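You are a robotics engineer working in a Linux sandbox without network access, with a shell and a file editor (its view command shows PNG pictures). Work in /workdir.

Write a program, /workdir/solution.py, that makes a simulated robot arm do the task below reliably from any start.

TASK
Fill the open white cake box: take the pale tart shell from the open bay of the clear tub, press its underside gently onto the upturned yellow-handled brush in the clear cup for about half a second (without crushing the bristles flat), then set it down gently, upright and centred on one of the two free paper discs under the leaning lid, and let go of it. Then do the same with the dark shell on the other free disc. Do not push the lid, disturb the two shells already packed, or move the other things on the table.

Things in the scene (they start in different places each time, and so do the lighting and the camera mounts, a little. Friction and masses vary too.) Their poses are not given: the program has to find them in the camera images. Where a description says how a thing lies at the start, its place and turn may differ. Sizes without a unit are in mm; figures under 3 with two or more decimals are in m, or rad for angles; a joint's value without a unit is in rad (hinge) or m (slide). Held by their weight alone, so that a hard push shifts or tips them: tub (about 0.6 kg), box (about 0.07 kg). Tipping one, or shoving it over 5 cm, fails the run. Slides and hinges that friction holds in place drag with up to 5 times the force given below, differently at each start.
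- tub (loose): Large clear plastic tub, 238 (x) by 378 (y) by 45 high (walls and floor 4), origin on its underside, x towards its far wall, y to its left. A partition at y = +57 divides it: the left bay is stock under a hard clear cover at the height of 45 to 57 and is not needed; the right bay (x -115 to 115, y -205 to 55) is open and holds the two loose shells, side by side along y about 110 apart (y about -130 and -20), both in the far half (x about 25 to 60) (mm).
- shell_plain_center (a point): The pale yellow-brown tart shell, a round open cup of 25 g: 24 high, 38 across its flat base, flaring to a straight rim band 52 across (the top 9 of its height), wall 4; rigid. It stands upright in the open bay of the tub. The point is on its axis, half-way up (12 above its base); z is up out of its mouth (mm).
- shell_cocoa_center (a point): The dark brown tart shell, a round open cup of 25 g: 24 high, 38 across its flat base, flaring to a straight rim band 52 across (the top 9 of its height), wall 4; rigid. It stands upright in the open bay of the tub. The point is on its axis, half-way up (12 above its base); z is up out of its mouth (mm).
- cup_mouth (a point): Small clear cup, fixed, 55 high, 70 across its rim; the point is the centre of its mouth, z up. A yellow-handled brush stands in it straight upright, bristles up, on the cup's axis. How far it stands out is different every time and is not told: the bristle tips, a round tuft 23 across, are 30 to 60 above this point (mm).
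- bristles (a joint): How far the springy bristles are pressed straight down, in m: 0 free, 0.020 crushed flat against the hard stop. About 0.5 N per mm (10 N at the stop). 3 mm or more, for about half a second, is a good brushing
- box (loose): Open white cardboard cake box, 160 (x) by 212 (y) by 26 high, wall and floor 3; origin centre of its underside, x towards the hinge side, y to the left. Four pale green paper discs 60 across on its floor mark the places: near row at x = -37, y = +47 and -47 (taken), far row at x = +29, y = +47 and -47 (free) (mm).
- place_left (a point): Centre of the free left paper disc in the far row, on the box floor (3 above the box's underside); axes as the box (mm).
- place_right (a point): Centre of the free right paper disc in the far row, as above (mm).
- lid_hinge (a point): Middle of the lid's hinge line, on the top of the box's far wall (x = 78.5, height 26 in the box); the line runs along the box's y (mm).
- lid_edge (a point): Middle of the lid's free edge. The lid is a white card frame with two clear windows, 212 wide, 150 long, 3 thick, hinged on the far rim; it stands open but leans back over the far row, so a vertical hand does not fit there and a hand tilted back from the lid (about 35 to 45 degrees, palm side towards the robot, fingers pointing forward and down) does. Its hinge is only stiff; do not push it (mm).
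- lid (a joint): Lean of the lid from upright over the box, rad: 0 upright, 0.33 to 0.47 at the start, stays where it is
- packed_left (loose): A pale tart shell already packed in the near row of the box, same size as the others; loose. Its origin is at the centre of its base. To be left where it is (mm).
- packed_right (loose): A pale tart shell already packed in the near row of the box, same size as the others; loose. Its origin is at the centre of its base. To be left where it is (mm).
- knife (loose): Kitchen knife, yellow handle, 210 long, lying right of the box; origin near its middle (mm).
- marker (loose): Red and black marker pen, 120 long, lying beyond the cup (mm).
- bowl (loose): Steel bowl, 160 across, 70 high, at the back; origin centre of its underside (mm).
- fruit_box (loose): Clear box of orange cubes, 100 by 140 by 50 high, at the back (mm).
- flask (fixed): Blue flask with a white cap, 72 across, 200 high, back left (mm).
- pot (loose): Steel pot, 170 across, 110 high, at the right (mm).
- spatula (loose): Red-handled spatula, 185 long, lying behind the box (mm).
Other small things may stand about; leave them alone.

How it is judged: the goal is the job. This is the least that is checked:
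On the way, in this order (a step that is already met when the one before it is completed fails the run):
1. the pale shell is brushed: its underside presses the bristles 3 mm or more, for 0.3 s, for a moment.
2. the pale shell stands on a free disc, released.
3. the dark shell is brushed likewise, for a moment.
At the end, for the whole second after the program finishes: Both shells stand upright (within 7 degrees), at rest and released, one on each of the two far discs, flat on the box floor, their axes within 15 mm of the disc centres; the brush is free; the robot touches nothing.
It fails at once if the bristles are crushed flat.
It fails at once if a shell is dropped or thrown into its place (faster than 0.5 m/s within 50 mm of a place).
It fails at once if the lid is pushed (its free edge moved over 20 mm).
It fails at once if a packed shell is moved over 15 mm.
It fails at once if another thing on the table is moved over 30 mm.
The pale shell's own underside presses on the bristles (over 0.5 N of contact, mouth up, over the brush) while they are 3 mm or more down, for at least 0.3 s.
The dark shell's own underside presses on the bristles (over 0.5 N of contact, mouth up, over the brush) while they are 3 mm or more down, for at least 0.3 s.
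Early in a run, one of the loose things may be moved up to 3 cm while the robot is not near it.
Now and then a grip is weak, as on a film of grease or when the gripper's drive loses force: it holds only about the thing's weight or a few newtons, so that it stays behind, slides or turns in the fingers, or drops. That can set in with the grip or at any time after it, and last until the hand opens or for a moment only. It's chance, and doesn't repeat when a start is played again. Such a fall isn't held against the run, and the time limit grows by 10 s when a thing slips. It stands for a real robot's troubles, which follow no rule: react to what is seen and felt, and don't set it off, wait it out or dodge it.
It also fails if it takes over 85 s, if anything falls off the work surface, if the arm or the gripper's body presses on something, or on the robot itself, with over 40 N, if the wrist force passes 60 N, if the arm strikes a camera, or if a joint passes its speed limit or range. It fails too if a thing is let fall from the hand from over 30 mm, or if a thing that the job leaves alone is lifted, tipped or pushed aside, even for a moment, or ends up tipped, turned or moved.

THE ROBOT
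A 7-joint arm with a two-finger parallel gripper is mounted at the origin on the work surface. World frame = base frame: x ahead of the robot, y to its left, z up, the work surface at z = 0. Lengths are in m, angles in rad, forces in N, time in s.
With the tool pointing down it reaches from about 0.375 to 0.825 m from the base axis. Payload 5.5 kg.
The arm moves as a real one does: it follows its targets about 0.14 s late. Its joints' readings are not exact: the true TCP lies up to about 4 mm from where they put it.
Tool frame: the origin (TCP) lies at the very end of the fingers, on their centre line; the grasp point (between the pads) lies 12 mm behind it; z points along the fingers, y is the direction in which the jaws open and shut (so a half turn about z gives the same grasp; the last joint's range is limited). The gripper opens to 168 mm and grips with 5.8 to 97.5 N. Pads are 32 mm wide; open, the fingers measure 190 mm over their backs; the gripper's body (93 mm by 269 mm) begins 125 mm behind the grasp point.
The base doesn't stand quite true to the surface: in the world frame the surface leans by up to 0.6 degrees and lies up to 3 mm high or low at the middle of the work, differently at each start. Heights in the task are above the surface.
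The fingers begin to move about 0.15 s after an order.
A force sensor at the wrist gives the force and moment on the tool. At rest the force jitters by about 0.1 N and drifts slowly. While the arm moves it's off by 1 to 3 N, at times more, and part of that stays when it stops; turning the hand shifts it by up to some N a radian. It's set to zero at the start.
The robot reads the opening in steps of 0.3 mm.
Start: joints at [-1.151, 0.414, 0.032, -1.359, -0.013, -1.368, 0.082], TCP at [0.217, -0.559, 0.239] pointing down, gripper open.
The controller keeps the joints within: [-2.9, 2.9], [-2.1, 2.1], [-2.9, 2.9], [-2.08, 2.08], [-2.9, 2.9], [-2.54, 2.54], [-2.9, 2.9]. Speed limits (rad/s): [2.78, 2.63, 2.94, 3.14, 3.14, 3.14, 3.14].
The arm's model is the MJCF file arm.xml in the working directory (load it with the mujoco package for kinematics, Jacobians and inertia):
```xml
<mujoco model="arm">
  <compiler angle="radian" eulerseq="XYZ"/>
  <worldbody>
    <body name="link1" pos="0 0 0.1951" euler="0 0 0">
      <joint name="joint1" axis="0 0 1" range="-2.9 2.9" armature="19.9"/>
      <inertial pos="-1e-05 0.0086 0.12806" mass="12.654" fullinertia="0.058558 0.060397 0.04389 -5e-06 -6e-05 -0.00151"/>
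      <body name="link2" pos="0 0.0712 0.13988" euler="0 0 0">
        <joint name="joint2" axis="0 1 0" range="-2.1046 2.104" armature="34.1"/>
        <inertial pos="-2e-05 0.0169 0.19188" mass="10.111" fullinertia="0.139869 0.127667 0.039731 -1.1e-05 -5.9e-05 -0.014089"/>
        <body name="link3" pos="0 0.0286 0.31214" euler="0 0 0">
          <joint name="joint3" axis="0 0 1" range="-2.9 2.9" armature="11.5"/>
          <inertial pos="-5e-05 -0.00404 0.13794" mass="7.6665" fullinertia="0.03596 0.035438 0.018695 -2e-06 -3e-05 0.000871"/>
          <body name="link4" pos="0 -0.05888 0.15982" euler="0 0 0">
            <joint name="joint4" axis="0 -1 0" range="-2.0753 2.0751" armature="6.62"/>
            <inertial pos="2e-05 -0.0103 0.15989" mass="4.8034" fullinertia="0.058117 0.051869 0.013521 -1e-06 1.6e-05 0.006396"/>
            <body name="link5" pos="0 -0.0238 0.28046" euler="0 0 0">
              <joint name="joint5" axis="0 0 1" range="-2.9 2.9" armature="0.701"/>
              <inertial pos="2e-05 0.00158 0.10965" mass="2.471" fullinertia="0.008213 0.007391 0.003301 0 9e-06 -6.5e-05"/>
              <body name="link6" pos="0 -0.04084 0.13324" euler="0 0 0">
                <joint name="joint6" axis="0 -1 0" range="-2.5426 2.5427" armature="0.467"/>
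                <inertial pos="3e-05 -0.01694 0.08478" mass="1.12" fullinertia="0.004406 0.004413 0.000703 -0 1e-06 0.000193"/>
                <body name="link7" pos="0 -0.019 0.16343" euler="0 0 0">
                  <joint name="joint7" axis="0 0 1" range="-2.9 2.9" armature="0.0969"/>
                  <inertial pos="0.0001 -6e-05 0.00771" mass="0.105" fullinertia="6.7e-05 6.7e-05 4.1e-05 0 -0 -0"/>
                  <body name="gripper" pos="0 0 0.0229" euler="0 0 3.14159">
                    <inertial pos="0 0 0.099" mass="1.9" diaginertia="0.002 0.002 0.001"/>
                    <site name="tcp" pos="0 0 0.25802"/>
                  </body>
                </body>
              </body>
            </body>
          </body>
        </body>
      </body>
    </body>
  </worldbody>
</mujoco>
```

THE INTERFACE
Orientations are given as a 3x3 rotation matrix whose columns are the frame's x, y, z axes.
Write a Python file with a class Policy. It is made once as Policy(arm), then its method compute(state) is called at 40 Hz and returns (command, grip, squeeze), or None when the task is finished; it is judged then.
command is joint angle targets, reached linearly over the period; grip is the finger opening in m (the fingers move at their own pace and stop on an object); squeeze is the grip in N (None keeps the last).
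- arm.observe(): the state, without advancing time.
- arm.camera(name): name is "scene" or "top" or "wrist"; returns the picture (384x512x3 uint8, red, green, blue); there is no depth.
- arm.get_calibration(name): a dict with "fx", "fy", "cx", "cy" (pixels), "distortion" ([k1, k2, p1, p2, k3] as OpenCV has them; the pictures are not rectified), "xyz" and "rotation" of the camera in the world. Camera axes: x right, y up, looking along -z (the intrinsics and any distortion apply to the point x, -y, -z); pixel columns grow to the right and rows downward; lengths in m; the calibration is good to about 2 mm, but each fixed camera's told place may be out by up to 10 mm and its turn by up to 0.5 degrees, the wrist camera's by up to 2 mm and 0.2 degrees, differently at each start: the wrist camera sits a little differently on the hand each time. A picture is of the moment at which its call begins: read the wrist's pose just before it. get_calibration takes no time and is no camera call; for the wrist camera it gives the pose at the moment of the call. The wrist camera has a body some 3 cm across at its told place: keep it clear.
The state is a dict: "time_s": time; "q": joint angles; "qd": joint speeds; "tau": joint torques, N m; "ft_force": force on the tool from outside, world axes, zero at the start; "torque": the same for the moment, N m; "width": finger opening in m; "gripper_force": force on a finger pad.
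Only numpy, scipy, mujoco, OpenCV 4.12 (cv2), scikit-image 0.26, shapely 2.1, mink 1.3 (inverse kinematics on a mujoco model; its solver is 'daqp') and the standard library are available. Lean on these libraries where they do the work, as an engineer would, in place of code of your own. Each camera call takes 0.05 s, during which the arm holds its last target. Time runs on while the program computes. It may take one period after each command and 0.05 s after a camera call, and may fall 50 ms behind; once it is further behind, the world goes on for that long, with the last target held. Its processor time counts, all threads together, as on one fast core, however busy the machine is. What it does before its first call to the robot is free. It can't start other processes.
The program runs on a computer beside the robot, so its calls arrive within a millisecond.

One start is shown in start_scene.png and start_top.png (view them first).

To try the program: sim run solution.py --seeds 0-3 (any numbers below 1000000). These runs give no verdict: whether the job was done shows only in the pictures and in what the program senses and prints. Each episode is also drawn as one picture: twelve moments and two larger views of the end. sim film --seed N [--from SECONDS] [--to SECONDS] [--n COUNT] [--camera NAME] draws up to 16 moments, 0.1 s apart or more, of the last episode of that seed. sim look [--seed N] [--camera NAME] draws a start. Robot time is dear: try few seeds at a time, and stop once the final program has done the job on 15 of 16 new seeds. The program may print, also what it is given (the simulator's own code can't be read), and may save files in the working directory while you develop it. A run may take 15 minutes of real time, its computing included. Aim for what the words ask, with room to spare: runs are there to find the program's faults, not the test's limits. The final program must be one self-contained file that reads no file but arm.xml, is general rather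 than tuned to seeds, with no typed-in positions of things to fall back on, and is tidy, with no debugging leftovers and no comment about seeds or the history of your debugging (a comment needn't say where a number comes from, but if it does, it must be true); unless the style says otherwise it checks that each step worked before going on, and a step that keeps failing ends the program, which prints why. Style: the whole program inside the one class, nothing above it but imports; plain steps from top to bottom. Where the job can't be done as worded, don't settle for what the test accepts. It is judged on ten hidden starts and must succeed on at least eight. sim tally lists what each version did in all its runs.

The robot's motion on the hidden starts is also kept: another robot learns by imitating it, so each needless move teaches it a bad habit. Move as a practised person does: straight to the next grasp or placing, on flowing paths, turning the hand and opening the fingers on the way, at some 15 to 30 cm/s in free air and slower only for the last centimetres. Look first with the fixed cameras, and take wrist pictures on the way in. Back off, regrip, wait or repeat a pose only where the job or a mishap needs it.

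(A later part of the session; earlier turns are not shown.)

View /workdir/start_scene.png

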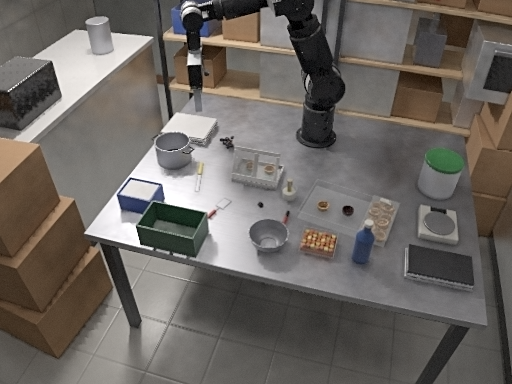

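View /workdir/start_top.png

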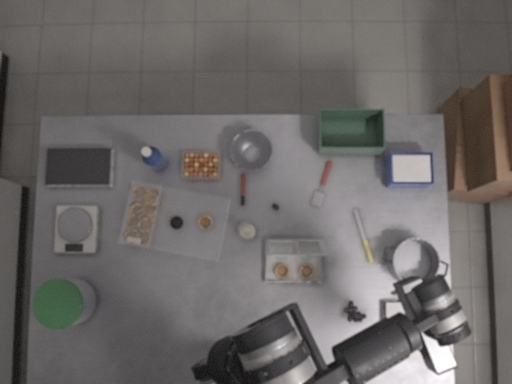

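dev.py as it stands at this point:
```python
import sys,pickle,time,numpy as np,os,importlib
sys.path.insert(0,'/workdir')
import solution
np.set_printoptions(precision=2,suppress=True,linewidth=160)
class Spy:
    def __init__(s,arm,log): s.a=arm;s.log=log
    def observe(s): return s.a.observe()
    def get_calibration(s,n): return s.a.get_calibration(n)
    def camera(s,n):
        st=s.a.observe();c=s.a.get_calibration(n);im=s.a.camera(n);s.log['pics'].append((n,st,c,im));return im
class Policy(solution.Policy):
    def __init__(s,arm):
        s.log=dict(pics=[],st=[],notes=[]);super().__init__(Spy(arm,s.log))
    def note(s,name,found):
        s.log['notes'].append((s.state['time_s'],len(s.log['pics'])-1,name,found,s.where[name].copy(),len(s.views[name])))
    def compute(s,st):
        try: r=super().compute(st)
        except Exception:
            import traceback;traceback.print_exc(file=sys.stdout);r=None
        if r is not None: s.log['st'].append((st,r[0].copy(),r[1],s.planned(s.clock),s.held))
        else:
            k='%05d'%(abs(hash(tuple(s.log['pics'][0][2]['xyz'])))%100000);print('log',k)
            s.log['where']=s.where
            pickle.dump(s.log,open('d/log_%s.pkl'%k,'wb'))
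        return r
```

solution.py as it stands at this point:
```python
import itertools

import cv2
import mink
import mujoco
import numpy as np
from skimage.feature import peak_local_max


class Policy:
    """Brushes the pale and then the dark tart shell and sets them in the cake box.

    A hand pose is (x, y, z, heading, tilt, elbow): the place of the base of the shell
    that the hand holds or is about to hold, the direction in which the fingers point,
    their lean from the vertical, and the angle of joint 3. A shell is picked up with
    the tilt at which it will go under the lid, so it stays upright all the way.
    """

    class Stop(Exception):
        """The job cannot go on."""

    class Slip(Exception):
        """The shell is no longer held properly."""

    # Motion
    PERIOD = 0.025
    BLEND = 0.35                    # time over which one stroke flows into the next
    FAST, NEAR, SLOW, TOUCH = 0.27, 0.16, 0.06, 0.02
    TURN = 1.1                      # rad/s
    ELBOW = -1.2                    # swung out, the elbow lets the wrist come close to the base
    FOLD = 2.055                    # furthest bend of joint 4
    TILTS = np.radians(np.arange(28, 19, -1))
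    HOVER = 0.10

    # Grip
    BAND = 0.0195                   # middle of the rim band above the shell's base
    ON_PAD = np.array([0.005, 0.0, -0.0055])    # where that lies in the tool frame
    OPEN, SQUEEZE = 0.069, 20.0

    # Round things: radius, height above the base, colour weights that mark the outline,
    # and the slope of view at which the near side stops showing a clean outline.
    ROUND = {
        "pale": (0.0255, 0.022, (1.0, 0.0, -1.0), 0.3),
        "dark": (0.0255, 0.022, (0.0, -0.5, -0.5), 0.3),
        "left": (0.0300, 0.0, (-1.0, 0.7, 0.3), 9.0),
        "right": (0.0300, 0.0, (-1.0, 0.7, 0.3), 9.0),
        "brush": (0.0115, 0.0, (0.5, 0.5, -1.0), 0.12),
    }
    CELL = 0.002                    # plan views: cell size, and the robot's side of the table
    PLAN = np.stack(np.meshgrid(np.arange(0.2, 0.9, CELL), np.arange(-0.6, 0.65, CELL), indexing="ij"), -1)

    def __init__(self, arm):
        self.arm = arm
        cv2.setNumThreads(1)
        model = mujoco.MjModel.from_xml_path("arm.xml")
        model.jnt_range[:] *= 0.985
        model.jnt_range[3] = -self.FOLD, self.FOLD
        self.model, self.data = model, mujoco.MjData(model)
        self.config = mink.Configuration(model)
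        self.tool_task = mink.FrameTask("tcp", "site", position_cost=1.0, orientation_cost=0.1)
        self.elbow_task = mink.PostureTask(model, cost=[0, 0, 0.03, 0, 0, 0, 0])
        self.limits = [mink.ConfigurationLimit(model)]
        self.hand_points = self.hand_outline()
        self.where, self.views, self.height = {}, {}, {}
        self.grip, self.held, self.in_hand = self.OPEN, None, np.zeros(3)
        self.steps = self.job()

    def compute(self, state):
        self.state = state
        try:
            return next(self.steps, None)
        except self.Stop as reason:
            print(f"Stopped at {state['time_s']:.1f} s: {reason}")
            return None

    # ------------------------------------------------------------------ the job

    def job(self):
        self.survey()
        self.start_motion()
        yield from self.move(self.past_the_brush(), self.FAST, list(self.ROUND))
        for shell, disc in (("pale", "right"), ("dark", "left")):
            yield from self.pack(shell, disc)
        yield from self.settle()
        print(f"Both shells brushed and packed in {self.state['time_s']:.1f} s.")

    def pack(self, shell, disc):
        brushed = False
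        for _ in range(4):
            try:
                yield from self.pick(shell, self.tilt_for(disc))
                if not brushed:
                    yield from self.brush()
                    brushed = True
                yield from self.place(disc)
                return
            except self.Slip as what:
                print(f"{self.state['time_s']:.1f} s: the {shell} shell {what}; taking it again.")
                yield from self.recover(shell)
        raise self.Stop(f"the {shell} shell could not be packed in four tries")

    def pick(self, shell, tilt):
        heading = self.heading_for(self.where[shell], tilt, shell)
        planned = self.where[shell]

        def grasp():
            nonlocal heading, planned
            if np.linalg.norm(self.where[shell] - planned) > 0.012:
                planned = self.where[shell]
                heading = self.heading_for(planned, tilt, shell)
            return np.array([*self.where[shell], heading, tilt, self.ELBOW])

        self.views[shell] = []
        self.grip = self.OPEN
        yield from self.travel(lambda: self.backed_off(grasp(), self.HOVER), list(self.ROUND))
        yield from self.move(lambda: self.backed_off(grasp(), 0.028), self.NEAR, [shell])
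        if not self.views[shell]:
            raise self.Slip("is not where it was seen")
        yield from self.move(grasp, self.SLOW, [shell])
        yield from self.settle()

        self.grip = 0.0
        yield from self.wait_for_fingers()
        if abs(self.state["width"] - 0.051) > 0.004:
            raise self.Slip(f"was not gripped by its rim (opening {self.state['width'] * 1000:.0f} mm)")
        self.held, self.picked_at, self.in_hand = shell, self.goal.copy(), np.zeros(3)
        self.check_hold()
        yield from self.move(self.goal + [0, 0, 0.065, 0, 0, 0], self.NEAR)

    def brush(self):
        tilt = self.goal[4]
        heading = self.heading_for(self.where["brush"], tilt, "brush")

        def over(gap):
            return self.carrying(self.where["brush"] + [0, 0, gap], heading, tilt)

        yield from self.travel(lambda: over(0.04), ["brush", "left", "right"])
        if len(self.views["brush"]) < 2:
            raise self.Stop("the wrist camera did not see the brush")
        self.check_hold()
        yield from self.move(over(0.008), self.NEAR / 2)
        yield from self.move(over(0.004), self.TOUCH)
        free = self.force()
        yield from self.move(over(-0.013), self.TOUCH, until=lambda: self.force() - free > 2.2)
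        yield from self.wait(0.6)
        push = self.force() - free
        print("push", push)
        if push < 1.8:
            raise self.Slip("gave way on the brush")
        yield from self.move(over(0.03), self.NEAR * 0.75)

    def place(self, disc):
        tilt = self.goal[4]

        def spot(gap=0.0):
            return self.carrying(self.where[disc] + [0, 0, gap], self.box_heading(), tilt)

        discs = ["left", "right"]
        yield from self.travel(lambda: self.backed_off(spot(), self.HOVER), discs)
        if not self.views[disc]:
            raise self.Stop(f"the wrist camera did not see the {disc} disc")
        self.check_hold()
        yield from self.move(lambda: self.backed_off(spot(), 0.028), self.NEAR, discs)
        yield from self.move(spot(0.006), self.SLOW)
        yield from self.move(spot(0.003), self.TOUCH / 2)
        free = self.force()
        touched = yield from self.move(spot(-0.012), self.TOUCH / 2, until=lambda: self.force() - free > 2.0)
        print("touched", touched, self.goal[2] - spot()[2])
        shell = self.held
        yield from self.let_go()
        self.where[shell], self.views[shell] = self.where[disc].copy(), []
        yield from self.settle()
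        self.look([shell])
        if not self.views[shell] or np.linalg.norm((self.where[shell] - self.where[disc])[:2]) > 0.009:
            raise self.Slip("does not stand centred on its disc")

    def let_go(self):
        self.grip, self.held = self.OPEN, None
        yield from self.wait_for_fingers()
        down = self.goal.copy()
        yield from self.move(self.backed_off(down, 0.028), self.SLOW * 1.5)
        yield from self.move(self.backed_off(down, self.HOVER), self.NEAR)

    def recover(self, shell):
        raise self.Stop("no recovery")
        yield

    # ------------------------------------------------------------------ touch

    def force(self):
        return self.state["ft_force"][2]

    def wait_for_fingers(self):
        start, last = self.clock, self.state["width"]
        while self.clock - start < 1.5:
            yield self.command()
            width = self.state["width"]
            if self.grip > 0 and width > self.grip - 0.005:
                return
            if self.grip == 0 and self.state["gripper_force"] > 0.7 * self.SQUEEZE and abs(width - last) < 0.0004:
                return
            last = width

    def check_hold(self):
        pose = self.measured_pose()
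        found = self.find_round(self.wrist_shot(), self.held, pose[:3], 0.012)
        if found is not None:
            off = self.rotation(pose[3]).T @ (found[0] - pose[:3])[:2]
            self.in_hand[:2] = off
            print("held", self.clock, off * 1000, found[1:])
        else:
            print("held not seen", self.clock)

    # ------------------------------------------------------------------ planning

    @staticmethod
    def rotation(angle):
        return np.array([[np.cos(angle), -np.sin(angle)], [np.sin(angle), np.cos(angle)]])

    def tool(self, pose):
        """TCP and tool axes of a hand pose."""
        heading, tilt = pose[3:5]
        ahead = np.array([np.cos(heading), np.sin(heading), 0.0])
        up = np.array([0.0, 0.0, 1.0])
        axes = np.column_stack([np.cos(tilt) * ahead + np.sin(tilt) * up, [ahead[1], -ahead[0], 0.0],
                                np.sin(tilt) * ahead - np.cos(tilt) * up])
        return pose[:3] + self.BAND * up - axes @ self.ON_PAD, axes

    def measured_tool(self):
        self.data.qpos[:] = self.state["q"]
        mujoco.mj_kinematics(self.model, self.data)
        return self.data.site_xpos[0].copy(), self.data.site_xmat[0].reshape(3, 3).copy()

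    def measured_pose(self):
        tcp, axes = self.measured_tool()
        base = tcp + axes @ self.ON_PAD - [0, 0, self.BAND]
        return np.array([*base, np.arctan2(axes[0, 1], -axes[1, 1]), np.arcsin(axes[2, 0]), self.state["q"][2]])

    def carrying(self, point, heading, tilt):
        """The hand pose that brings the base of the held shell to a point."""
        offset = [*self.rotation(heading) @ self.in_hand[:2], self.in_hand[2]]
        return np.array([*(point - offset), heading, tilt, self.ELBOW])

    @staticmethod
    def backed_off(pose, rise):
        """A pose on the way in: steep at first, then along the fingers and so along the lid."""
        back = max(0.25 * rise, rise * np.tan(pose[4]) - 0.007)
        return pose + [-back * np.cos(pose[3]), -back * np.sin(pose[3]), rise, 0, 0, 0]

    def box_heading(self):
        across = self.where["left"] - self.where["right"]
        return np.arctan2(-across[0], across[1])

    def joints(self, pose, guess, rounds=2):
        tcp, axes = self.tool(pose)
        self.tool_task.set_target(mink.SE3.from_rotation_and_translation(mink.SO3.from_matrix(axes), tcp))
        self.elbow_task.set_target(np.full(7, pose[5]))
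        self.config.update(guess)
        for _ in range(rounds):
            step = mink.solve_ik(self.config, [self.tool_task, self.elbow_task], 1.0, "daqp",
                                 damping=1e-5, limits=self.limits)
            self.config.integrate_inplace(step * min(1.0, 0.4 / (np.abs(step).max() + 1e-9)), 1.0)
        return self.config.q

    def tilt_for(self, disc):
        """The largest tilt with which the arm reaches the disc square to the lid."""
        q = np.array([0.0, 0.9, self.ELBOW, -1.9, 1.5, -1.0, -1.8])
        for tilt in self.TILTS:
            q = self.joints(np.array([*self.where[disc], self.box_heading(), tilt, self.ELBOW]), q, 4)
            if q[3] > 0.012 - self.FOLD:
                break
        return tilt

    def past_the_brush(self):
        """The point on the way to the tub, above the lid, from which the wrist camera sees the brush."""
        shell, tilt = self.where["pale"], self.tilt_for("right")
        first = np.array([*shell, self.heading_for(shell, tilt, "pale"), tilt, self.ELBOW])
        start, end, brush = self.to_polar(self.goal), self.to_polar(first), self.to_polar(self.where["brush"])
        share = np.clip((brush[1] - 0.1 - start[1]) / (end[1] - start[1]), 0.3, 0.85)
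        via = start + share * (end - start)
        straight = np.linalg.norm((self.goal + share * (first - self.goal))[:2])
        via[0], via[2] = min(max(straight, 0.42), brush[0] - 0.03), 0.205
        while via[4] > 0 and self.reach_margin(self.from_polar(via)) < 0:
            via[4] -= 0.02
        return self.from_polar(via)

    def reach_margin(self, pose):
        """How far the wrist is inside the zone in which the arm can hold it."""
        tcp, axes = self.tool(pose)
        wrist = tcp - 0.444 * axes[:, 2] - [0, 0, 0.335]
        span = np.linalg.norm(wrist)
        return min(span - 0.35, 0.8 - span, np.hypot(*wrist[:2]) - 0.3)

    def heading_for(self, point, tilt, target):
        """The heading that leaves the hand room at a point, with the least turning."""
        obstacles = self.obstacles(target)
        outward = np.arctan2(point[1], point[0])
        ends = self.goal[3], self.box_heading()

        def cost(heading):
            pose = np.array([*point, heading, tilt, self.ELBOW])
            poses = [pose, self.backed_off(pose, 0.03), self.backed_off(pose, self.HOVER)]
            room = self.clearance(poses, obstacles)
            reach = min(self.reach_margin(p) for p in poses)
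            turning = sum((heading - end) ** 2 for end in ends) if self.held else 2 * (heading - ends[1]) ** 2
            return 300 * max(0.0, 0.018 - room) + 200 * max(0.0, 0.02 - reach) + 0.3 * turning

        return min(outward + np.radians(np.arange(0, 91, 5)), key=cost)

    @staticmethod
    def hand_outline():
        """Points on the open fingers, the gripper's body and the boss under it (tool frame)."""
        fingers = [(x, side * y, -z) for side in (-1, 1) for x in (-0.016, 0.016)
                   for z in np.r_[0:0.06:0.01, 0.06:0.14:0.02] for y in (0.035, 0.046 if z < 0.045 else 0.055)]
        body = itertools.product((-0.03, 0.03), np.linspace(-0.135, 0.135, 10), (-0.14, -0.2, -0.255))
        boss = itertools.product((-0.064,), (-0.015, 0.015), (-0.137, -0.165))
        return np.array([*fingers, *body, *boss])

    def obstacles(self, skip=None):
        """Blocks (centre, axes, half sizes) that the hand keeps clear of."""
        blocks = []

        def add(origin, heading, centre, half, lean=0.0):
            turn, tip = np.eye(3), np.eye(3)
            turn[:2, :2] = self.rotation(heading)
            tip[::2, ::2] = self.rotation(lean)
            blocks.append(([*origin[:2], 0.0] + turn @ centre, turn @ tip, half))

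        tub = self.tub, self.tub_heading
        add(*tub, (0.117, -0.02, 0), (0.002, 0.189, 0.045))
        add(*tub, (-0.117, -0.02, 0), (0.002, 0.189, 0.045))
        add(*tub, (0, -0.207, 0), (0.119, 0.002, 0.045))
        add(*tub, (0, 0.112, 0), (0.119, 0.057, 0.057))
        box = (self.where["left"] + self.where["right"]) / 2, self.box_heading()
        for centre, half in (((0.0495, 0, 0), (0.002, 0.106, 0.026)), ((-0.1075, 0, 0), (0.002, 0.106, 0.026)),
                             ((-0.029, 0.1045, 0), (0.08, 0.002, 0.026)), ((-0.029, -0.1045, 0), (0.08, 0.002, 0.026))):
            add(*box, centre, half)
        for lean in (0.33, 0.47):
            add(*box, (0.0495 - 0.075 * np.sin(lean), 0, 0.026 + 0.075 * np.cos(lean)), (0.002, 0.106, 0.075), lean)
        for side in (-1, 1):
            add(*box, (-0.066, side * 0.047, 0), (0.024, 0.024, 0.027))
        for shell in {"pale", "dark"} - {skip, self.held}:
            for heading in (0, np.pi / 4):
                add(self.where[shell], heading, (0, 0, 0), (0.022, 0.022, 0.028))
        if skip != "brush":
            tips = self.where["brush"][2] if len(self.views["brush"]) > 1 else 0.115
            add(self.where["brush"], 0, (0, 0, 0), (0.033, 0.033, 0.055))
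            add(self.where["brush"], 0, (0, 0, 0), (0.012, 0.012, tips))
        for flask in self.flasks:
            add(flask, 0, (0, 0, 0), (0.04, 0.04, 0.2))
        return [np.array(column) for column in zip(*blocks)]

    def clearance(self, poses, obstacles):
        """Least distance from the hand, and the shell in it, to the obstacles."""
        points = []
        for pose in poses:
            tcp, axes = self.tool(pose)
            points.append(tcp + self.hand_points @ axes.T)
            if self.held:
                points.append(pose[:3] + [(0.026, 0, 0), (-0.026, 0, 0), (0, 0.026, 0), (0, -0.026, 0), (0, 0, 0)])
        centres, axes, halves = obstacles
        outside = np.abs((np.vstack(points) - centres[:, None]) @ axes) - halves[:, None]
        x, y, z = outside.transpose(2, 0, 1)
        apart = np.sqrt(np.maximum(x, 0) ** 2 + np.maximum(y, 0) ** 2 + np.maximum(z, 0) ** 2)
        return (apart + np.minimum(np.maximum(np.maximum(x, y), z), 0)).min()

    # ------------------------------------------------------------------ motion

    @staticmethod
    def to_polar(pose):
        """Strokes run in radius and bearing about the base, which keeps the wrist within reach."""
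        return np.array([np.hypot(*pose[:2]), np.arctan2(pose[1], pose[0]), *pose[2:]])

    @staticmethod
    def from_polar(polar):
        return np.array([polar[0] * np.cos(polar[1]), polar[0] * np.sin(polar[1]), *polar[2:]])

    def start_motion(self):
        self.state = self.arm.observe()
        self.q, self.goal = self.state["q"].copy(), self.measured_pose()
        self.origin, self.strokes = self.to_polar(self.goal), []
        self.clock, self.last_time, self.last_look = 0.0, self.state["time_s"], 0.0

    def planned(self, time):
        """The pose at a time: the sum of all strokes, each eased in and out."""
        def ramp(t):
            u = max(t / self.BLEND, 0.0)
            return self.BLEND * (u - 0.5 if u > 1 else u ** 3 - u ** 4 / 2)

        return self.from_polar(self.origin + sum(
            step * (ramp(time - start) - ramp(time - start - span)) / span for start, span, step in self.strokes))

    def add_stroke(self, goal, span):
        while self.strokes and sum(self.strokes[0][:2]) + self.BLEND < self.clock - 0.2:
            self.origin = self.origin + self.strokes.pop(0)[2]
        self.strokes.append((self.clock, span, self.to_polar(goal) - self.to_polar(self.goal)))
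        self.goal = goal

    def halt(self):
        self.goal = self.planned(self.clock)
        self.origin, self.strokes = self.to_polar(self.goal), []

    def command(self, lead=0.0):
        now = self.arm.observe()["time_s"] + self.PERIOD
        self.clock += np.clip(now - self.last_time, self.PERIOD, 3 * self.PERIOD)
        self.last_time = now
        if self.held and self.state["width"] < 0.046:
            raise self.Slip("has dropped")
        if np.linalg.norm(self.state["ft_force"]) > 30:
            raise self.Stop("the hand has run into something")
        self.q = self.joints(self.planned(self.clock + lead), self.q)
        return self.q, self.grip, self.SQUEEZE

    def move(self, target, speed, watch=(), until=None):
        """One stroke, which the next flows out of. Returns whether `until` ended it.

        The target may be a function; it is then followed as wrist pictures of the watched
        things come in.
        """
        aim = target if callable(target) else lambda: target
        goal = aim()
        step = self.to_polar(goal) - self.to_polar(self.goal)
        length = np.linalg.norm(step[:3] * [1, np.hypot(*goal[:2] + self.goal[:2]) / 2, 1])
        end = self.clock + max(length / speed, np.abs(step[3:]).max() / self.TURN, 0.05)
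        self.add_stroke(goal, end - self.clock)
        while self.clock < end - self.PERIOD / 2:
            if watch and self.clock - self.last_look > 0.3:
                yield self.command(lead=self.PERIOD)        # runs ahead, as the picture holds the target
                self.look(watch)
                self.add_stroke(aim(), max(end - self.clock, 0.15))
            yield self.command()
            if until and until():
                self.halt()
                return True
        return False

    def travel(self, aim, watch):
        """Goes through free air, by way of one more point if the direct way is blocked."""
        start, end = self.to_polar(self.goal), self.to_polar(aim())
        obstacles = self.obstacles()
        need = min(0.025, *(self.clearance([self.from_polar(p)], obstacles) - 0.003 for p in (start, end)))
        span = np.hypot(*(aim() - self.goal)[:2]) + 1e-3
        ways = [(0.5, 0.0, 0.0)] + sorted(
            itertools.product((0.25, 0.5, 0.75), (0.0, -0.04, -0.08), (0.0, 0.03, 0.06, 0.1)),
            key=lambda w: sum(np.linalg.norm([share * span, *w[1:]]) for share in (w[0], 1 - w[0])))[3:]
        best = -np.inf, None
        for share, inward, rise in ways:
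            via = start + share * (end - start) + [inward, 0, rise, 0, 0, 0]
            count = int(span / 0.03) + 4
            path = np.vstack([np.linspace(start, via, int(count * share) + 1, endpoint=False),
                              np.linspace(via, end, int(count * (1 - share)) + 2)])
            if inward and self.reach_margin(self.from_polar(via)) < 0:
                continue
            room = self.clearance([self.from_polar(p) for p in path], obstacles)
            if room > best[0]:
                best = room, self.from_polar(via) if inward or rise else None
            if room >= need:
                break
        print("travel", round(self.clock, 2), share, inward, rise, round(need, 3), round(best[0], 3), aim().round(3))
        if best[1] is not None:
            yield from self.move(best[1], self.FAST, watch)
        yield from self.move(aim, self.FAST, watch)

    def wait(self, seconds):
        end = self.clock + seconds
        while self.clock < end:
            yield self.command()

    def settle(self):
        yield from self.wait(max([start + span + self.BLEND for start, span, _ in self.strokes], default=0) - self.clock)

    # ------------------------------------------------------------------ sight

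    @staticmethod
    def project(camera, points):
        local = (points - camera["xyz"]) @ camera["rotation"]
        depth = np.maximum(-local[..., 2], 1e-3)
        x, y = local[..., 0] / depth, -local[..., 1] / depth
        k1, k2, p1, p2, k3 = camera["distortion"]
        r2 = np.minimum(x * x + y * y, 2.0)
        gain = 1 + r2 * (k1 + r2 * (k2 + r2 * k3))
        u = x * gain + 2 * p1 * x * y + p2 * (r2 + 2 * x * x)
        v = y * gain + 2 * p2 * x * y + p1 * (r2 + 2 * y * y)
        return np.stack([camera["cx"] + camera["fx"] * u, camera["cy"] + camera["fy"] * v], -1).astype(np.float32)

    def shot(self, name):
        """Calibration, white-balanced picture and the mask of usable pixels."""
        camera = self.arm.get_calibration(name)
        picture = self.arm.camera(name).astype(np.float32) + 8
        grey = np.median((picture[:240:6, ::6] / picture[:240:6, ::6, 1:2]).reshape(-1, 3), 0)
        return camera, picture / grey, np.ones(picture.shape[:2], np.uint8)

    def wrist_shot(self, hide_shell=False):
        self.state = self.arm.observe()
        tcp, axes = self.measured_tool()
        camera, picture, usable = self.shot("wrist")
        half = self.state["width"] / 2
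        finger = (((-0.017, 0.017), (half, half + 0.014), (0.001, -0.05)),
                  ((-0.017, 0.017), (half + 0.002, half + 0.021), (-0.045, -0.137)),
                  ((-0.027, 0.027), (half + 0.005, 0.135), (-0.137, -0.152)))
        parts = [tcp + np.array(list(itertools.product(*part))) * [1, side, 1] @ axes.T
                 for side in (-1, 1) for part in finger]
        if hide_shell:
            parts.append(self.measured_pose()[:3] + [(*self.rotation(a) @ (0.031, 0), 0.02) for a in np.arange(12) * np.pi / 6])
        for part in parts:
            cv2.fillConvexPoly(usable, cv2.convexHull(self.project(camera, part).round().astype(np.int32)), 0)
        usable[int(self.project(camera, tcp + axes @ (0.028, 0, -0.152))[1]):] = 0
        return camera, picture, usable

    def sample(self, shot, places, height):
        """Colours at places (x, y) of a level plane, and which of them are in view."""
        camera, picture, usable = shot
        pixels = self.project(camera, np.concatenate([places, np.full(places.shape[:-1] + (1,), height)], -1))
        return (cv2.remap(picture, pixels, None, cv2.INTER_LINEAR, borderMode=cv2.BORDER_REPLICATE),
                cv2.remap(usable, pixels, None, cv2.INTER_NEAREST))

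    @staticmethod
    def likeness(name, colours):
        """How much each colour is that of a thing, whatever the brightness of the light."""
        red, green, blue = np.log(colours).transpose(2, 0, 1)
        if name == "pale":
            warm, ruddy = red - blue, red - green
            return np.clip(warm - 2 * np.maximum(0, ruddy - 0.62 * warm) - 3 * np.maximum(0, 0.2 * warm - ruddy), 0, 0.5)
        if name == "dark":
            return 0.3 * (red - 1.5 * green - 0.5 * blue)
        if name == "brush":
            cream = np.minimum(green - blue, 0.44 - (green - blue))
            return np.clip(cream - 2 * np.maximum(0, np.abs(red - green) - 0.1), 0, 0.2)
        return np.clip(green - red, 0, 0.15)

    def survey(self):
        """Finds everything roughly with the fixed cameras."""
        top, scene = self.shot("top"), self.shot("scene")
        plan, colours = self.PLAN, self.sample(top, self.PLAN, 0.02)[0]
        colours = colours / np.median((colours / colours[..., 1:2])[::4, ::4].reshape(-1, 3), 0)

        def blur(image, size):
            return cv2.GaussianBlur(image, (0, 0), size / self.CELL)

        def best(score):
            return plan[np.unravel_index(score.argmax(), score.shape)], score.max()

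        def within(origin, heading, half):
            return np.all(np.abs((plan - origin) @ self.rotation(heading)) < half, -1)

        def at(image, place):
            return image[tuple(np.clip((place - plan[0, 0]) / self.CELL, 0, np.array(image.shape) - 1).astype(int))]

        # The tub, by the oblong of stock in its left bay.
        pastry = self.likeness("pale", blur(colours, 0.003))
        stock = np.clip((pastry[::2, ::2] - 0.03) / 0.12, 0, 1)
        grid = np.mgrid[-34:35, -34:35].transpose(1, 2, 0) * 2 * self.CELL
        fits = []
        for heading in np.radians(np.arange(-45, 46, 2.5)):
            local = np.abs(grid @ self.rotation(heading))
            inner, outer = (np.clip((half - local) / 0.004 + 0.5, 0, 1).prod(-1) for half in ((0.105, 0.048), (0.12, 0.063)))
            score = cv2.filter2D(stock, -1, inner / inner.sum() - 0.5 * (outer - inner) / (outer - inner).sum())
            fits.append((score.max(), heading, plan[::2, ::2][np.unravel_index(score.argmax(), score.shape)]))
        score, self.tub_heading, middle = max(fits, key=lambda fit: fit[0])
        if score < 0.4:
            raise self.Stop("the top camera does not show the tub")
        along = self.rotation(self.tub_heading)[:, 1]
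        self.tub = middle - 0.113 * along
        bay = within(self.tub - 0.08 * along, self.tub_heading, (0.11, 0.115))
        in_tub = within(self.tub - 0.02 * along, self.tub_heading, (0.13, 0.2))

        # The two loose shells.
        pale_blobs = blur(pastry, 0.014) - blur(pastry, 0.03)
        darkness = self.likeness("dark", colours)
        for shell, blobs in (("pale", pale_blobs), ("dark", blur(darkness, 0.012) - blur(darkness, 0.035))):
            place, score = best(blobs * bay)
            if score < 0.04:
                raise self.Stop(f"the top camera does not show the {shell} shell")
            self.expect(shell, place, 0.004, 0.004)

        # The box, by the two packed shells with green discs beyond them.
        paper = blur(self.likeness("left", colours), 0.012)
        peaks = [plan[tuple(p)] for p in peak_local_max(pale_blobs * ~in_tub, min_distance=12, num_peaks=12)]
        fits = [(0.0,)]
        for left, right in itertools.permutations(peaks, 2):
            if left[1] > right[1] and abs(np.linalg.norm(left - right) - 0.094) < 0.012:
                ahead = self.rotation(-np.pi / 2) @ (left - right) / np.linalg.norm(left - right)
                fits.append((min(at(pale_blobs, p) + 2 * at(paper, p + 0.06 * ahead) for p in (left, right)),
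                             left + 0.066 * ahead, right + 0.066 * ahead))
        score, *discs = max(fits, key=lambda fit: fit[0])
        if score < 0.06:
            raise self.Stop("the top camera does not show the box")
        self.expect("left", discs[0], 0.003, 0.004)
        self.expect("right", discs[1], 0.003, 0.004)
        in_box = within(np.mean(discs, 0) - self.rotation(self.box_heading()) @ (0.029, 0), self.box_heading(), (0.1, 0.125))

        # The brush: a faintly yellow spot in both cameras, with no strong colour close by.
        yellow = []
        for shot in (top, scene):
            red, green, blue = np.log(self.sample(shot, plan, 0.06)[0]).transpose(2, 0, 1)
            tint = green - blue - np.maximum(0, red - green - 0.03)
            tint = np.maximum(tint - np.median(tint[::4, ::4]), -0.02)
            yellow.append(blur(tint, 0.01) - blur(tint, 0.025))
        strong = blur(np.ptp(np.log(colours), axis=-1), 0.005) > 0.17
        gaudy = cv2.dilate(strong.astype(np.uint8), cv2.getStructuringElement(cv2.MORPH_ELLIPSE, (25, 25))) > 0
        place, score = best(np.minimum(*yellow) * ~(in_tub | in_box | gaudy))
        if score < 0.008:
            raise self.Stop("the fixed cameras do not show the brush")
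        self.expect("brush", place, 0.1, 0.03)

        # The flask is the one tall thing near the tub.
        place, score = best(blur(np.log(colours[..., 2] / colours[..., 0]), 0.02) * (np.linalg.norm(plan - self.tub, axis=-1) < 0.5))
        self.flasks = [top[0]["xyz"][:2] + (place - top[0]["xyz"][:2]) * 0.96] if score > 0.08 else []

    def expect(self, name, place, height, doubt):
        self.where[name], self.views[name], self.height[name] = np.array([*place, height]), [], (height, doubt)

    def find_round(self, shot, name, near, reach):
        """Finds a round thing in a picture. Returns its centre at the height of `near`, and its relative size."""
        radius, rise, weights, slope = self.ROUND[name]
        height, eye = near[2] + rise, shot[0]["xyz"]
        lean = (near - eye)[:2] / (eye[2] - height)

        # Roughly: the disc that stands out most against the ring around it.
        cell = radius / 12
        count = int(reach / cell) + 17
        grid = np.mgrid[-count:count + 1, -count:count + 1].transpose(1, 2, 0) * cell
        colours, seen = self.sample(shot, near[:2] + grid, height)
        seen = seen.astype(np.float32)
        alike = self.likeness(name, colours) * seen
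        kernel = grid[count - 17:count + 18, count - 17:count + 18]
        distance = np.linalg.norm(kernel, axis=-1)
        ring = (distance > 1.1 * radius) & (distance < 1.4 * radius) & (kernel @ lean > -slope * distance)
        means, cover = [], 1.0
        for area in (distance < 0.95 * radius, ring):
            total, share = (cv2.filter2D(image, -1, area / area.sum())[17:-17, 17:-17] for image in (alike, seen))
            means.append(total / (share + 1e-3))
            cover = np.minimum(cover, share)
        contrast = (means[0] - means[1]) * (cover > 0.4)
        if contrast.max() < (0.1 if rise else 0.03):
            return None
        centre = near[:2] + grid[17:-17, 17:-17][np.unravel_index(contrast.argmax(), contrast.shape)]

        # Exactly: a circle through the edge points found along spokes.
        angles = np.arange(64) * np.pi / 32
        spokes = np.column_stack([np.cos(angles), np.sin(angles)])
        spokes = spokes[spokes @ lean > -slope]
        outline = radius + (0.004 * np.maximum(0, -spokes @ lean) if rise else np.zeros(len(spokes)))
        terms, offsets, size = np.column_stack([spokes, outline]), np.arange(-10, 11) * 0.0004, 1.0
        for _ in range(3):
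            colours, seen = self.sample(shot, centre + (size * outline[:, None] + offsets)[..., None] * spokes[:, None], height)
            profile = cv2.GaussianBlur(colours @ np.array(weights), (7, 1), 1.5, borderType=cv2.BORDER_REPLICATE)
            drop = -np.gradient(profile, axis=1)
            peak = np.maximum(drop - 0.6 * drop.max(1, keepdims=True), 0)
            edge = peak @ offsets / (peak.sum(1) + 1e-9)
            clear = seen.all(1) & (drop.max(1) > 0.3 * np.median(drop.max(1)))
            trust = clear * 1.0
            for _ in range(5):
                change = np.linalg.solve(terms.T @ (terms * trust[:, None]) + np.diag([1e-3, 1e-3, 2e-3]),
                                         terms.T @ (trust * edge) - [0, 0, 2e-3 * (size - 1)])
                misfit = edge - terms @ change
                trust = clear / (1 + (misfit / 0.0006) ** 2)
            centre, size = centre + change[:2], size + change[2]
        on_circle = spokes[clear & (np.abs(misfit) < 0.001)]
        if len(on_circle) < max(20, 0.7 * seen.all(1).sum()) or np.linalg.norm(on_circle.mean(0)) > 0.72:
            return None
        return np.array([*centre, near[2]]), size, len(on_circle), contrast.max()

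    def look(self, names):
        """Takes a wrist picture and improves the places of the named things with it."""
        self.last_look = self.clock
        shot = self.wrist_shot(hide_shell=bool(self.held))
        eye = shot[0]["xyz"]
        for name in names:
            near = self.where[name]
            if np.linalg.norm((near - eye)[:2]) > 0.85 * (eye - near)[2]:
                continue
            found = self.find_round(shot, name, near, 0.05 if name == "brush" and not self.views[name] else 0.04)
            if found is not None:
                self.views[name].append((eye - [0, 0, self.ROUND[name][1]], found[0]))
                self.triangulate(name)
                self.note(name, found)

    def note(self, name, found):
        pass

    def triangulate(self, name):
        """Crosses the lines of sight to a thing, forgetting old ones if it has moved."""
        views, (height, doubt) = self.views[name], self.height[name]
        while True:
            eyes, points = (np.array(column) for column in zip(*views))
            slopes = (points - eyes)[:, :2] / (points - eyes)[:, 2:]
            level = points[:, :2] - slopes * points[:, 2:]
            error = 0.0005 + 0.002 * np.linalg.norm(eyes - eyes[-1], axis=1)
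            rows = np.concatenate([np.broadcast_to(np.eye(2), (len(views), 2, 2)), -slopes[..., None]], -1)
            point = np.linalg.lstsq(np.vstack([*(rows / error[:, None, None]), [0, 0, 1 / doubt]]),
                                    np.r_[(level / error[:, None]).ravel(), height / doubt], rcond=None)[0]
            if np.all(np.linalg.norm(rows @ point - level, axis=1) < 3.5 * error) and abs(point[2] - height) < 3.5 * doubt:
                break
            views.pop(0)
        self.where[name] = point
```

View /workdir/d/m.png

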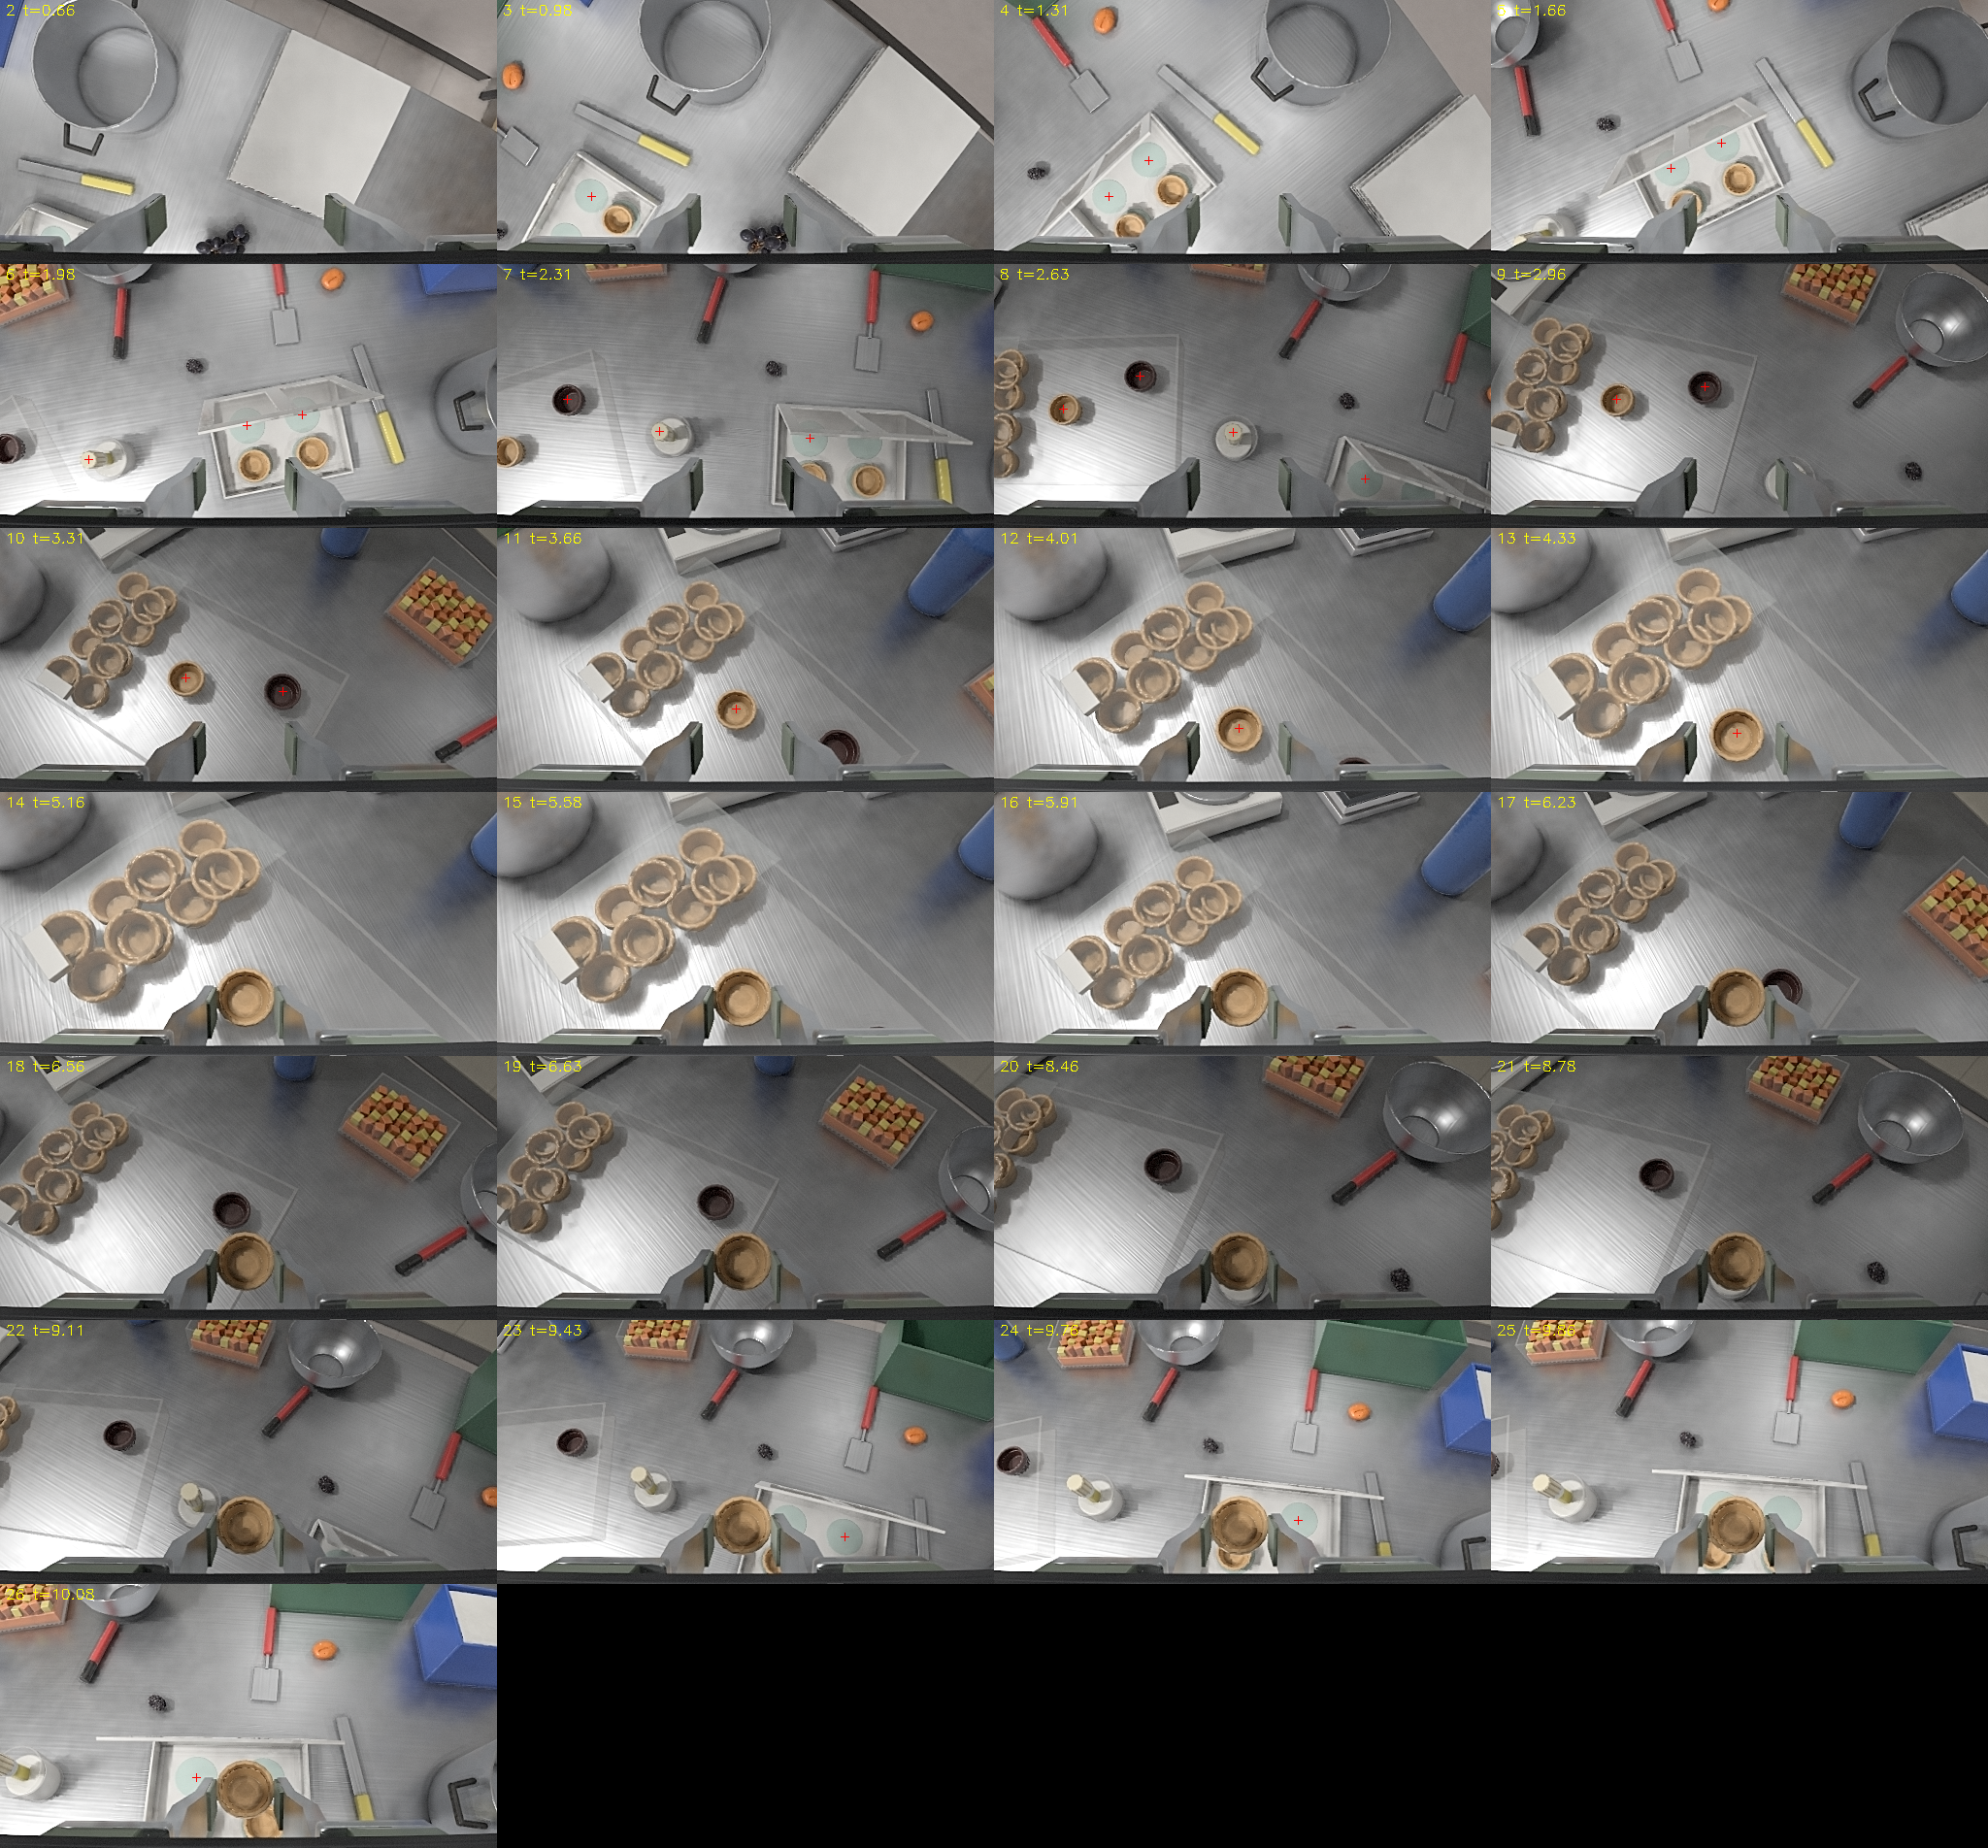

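```bash
cd /workdir; python - <<'E'
s=open('solution.py').read()
s=s.replace('''        yield from self.move(spot(0.006), self.SLOW)
        yield from self.move(spot(0.003), self.TOUCH / 2)
        free = self.force()
        touched = yield from self.move(spot(-0.012), self.TOUCH / 2, until=lambda: self.force() - free > 2.0)
        print("touched", touched, self.goal[2] - spot()[2])
''','''        self.squeeze = 6.0
        yield from self.move(spot(0.006), self.SLOW)
        yield from self.move(spot(0.004), self.TOUCH / 4)
        free = self.force()
        touched = yield from self.move(spot(-0.012), self.TOUCH / 4, until=lambda: self.force() - free > 2.0)
        self.goal[2] = self.measured_pose()[2] + 0.0005
        self.origin = self.to_polar(self.goal)
        print("touched", touched, self.clock, 1e3 * self.measured_pose()[2], 1e3 * spot()[2])
''')
s=s.replace("return self.q, self.grip, self.SQUEEZE","return self.q, self.grip, self.squeeze")
s=s.replace("        self.grip = 0.0\n","        self.grip, self.squeeze = 0.0, self.SQUEEZE\n")
s=s.replace("        self.steps = self.job()","        self.squeeze = self.SQUEEZE\n        self.steps = self.job()")
s=s.replace("0.069, 20.0","0.069, 14.0")
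s=s.replace("need = min(0.025, *(self.clearance([self.from_polar(p)], obstacles) - 0.003","need = min(0.018, *(self.clearance([self.from_polar(p)], obstacles) - 0.006")
s=s.replace('''        yield from self.move(grasp, self.SLOW, [shell])
        yield from self.settle()
''','''        yield from self.final(grasp, shell)
''')
s=s.replace('''    def brush(self):''','''    def final(self, grasp, shell):
        yield from self.move(grasp, self.SLOW, [shell])
        yield from self.settle()

    def brush(self):''')
s=s.replace('print("push", push)','print("push", push, 1e3 * self.measured_pose()[2], 1e3 * self.where["brush"][2])')
open('solution.py','w').write(s)
E
cat > cal.py <<'E'
import sys;sys.path.insert(0,'/workdir')
import dev,numpy as np
class Policy(dev.Policy):
    def final(s,grasp,shell):
        yield from s.move(lambda:grasp()+[0,0,.002,0,0,0],s.SLOW,[shell])
        yield from s.settle();yield from s.wait(.2)
        f=s.force();g=s.goal.copy()
        yield from s.move(g-[0,0,.025,0,0,0],.004,until=lambda:s.force()-f>2)
        z=s.measured_pose()[2];th=g[4]
        floor=z+s.BAND-(.016+.005)*np.sin(th)-.0055*np.cos(th)
        print('FLOOR',shell,floor*1e3,'vision',s.where[shell][2]*1e3);s.log['floor_'+shell]=(floor,s.state['time_s'])
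        g[2]=z+.0005;s.goal=g.copy();s.origin=s.to_polar(g);g[2]=floor
        yield from s.move(g,.05);yield from s.settle()
E
sim run cal.py --seeds 0-3 | grep -v travel
```

```text
seed 0: ran (34.23 s, 0.23 s of it while the program computed)
  peaks (forces smoothed over 0.04 s; joint_speed as a share of its limit): {'wrist_N': 8.42, 'joint_speed': 0.64}
  printed:
    FLOOR pale 6.91854820033842 vision 14.211251655710132
    held 9.300000000000077 [ 2.87 -1.04] (np.float64(0.9951942644070961), 42, np.float32(0.44859293))
    held 10.77500000000009 [ 3.09 -0.93] (np.float64(0.9951058504420839), 42, np.float32(0.4803342))
    push 3.763586202094965 93.6504521870466 101.47147825324333
    held 14.45000000000013 [ 2.73 -0.69] (np.float64(0.9964812869978569), 33, np.float32(0.3920876))
    touched True 17.850000000000158 2.400360228642647 7.424326673198666
    FLOOR dark 6.179375131244992 vision 5.128504197427469
    held 25.275000000000148 [ 0.15 -1.03] (np.float64(0.9991244808078095), 39, np.float32(0.49930847))
    held 26.45000000000014 [ 0.22 -1.1 ] (np.float64(0.9948906900924928), 39, np.float32(0.5356252))
    push 3.2171588035033216 95.73317153731143 94.50609571080113
    held 29.100000000000136 [ 0.25 -1.22] (np.float64(0.9928899862166629), 39, np.float32(0.45688844))
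    touched True 31.07500000000013 2.6318534233170756 -0.11371346162339369
    Both shells brushed and packed in 32.9 s.
    log 87809
seed 1: ran (35.03 s, 0.23 s of it while the program computed)
  peaks (forces smoothed over 0.04 s; joint_speed as a share of its limit): {'wrist_N': 6.64, 'joint_speed': 0.81}
  printed:
    FLOOR pale 3.1230652790038707 vision 10.010100090470985
    held 8.875000000000073 [2.49 0.99] (np.float64(0.9915828221120341), 42, np.float32(0.45667624))
    held 10.175000000000084 [2.41 0.82] (np.float64(0.9916319881547093), 41, np.float32(0.47180596))
    push 3.450060257338485 93.91503452533357 103.24436426583459
    held 13.675000000000125 [2.87 0.78] (np.float64(0.9758612065183525), 37, np.float32(0.34673607))
    touched True 17.00000000000016 1.2327169124179866 5.499158873355747
    FLOOR dark 3.928236991053204 vision 4.82653457091442
    held 24.825000000000152 [0.4  0.83] (np.float64(0.9930181966173988), 41, np.float32(0.3424989))
    held 26.350000000000147 [0.53 0.75] (np.float64(0.9847635274941008), 41, np.float32(0.3696277))
    push 3.932714573445468 93.33995219723987 98.90956390654291
    held 29.425000000000143 [0.57 0.86] (np.float64(0.9831663590897768), 41, np.float32(0.3294804))
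    touched True 31.900000000000144 1.5189490378474078 1.5602791088709378
    Both shells brushed and packed in 33.7 s.
    log 57192
seed 2: ran (35.08 s, 0.17 s of it while the program computed)
  peaks (forces smoothed over 0.04 s; joint_speed as a share of its limit): {'wrist_N': 8.53, 'joint_speed': 0.99}
  printed:
    FLOOR pale 2.3784929563045982 vision 6.594316180657915
    held 8.300000000000065 [ 1.37 -1.03] (np.float64(0.9927649228119378), 41, np.float32(0.4603741))
    held 9.550000000000075 [ 1.56 -1.05] (np.float64(0.9909916471698973), 41, np.float32(0.47615743))
    push 3.546764343421275 99.7725462134286 112.76383561271177
    held 13.050000000000116 [ 1.57 -0.81] (np.float64(0.9936897051965439), 29, np.float32(0.33741635))
    touched True 16.20000000000016 -1.5544566508359468 2.3038147737410477
    FLOOR dark 3.4456508496123583 vision 4.903803605449203
    held 24.525000000000148 [ 1.34 -1.26] (np.float64(0.9933803971941262), 38, np.float32(0.41448152))
    held 26.07500000000014 [ 1.66 -1.21] (np.float64(0.9943835582853345), 40, np.float32(0.51628166))
    push 3.8832774185092056 98.37399132762536 99.0770851223871
    held 29.12500000000014 [ 1.57 -1.66] (np.float64(0.9863142599429283), 31, np.float32(0.40836686))
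    touched True 31.97500000000014 0.2946001034235604 2.6830251713099162
    Both shells brushed and packed in 33.7 s.
    log 02019
seed 3: ran (36.25 s, 0.17 s of it while the program computed)
  peaks (forces smoothed over 0.04 s; joint_speed as a share of its limit): {'wrist_N': 5.92, 'joint_speed': 0.65}
  printed:
    FLOOR pale -1.0847669802819113 vision 5.918809877333869
    held 8.950000000000074 [ 2.96 -0.52] (np.float64(0.9987677588425152), 43, np.float32(0.47854158))
    held 10.82500000000009 [ 4.05 -0.57] (np.float64(0.9956786218405892), 42, np.float32(0.474874))
    push 3.100206359429171 97.62081854057293 106.84642338023151
    held 14.475000000000133 [ 4.69 -0.57] (np.float64(1.0114384017375182), 43, np.float32(0.48156494))
    touched True 17.625000000000156 -3.85274870239765 -0.04304418259037934
    FLOOR dark -1.4487346303725226 vision 0.06767448357425376
    held 25.700000000000145 [ 1.21 -0.48] (np.float64(0.9960940100144489), 40, np.float32(0.45293695))
    held 27.32500000000014 [ 1.34 -0.61] (np.float64(0.9954381939001682), 40, np.float32(0.53591913))
    push 3.7697812555301073 100.04927334484636 106.14503782909176
    held 30.425000000000143 [ 1.2  -0.99] (np.float64(0.990349995601122), 35, np.float32(0.46203285))
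    touched True 33.15000000000014 -2.6767505588035054 -1.173842570974748
    34.9 s: the dark shell does not stand centred on its disc; taking it again.
    Stopped at 34.9 s: no recovery
    log 56464
seed 0 drawn, picture: /workdir/pics/film_38_0.png
seed 1 drawn, picture: /workdir/pics/film_38_1.png
seed 2 drawn, picture: /workdir/pics/film_38_2.png
seed 3 drawn, picture: /workdir/pics/film_38_3.png
4 run
```

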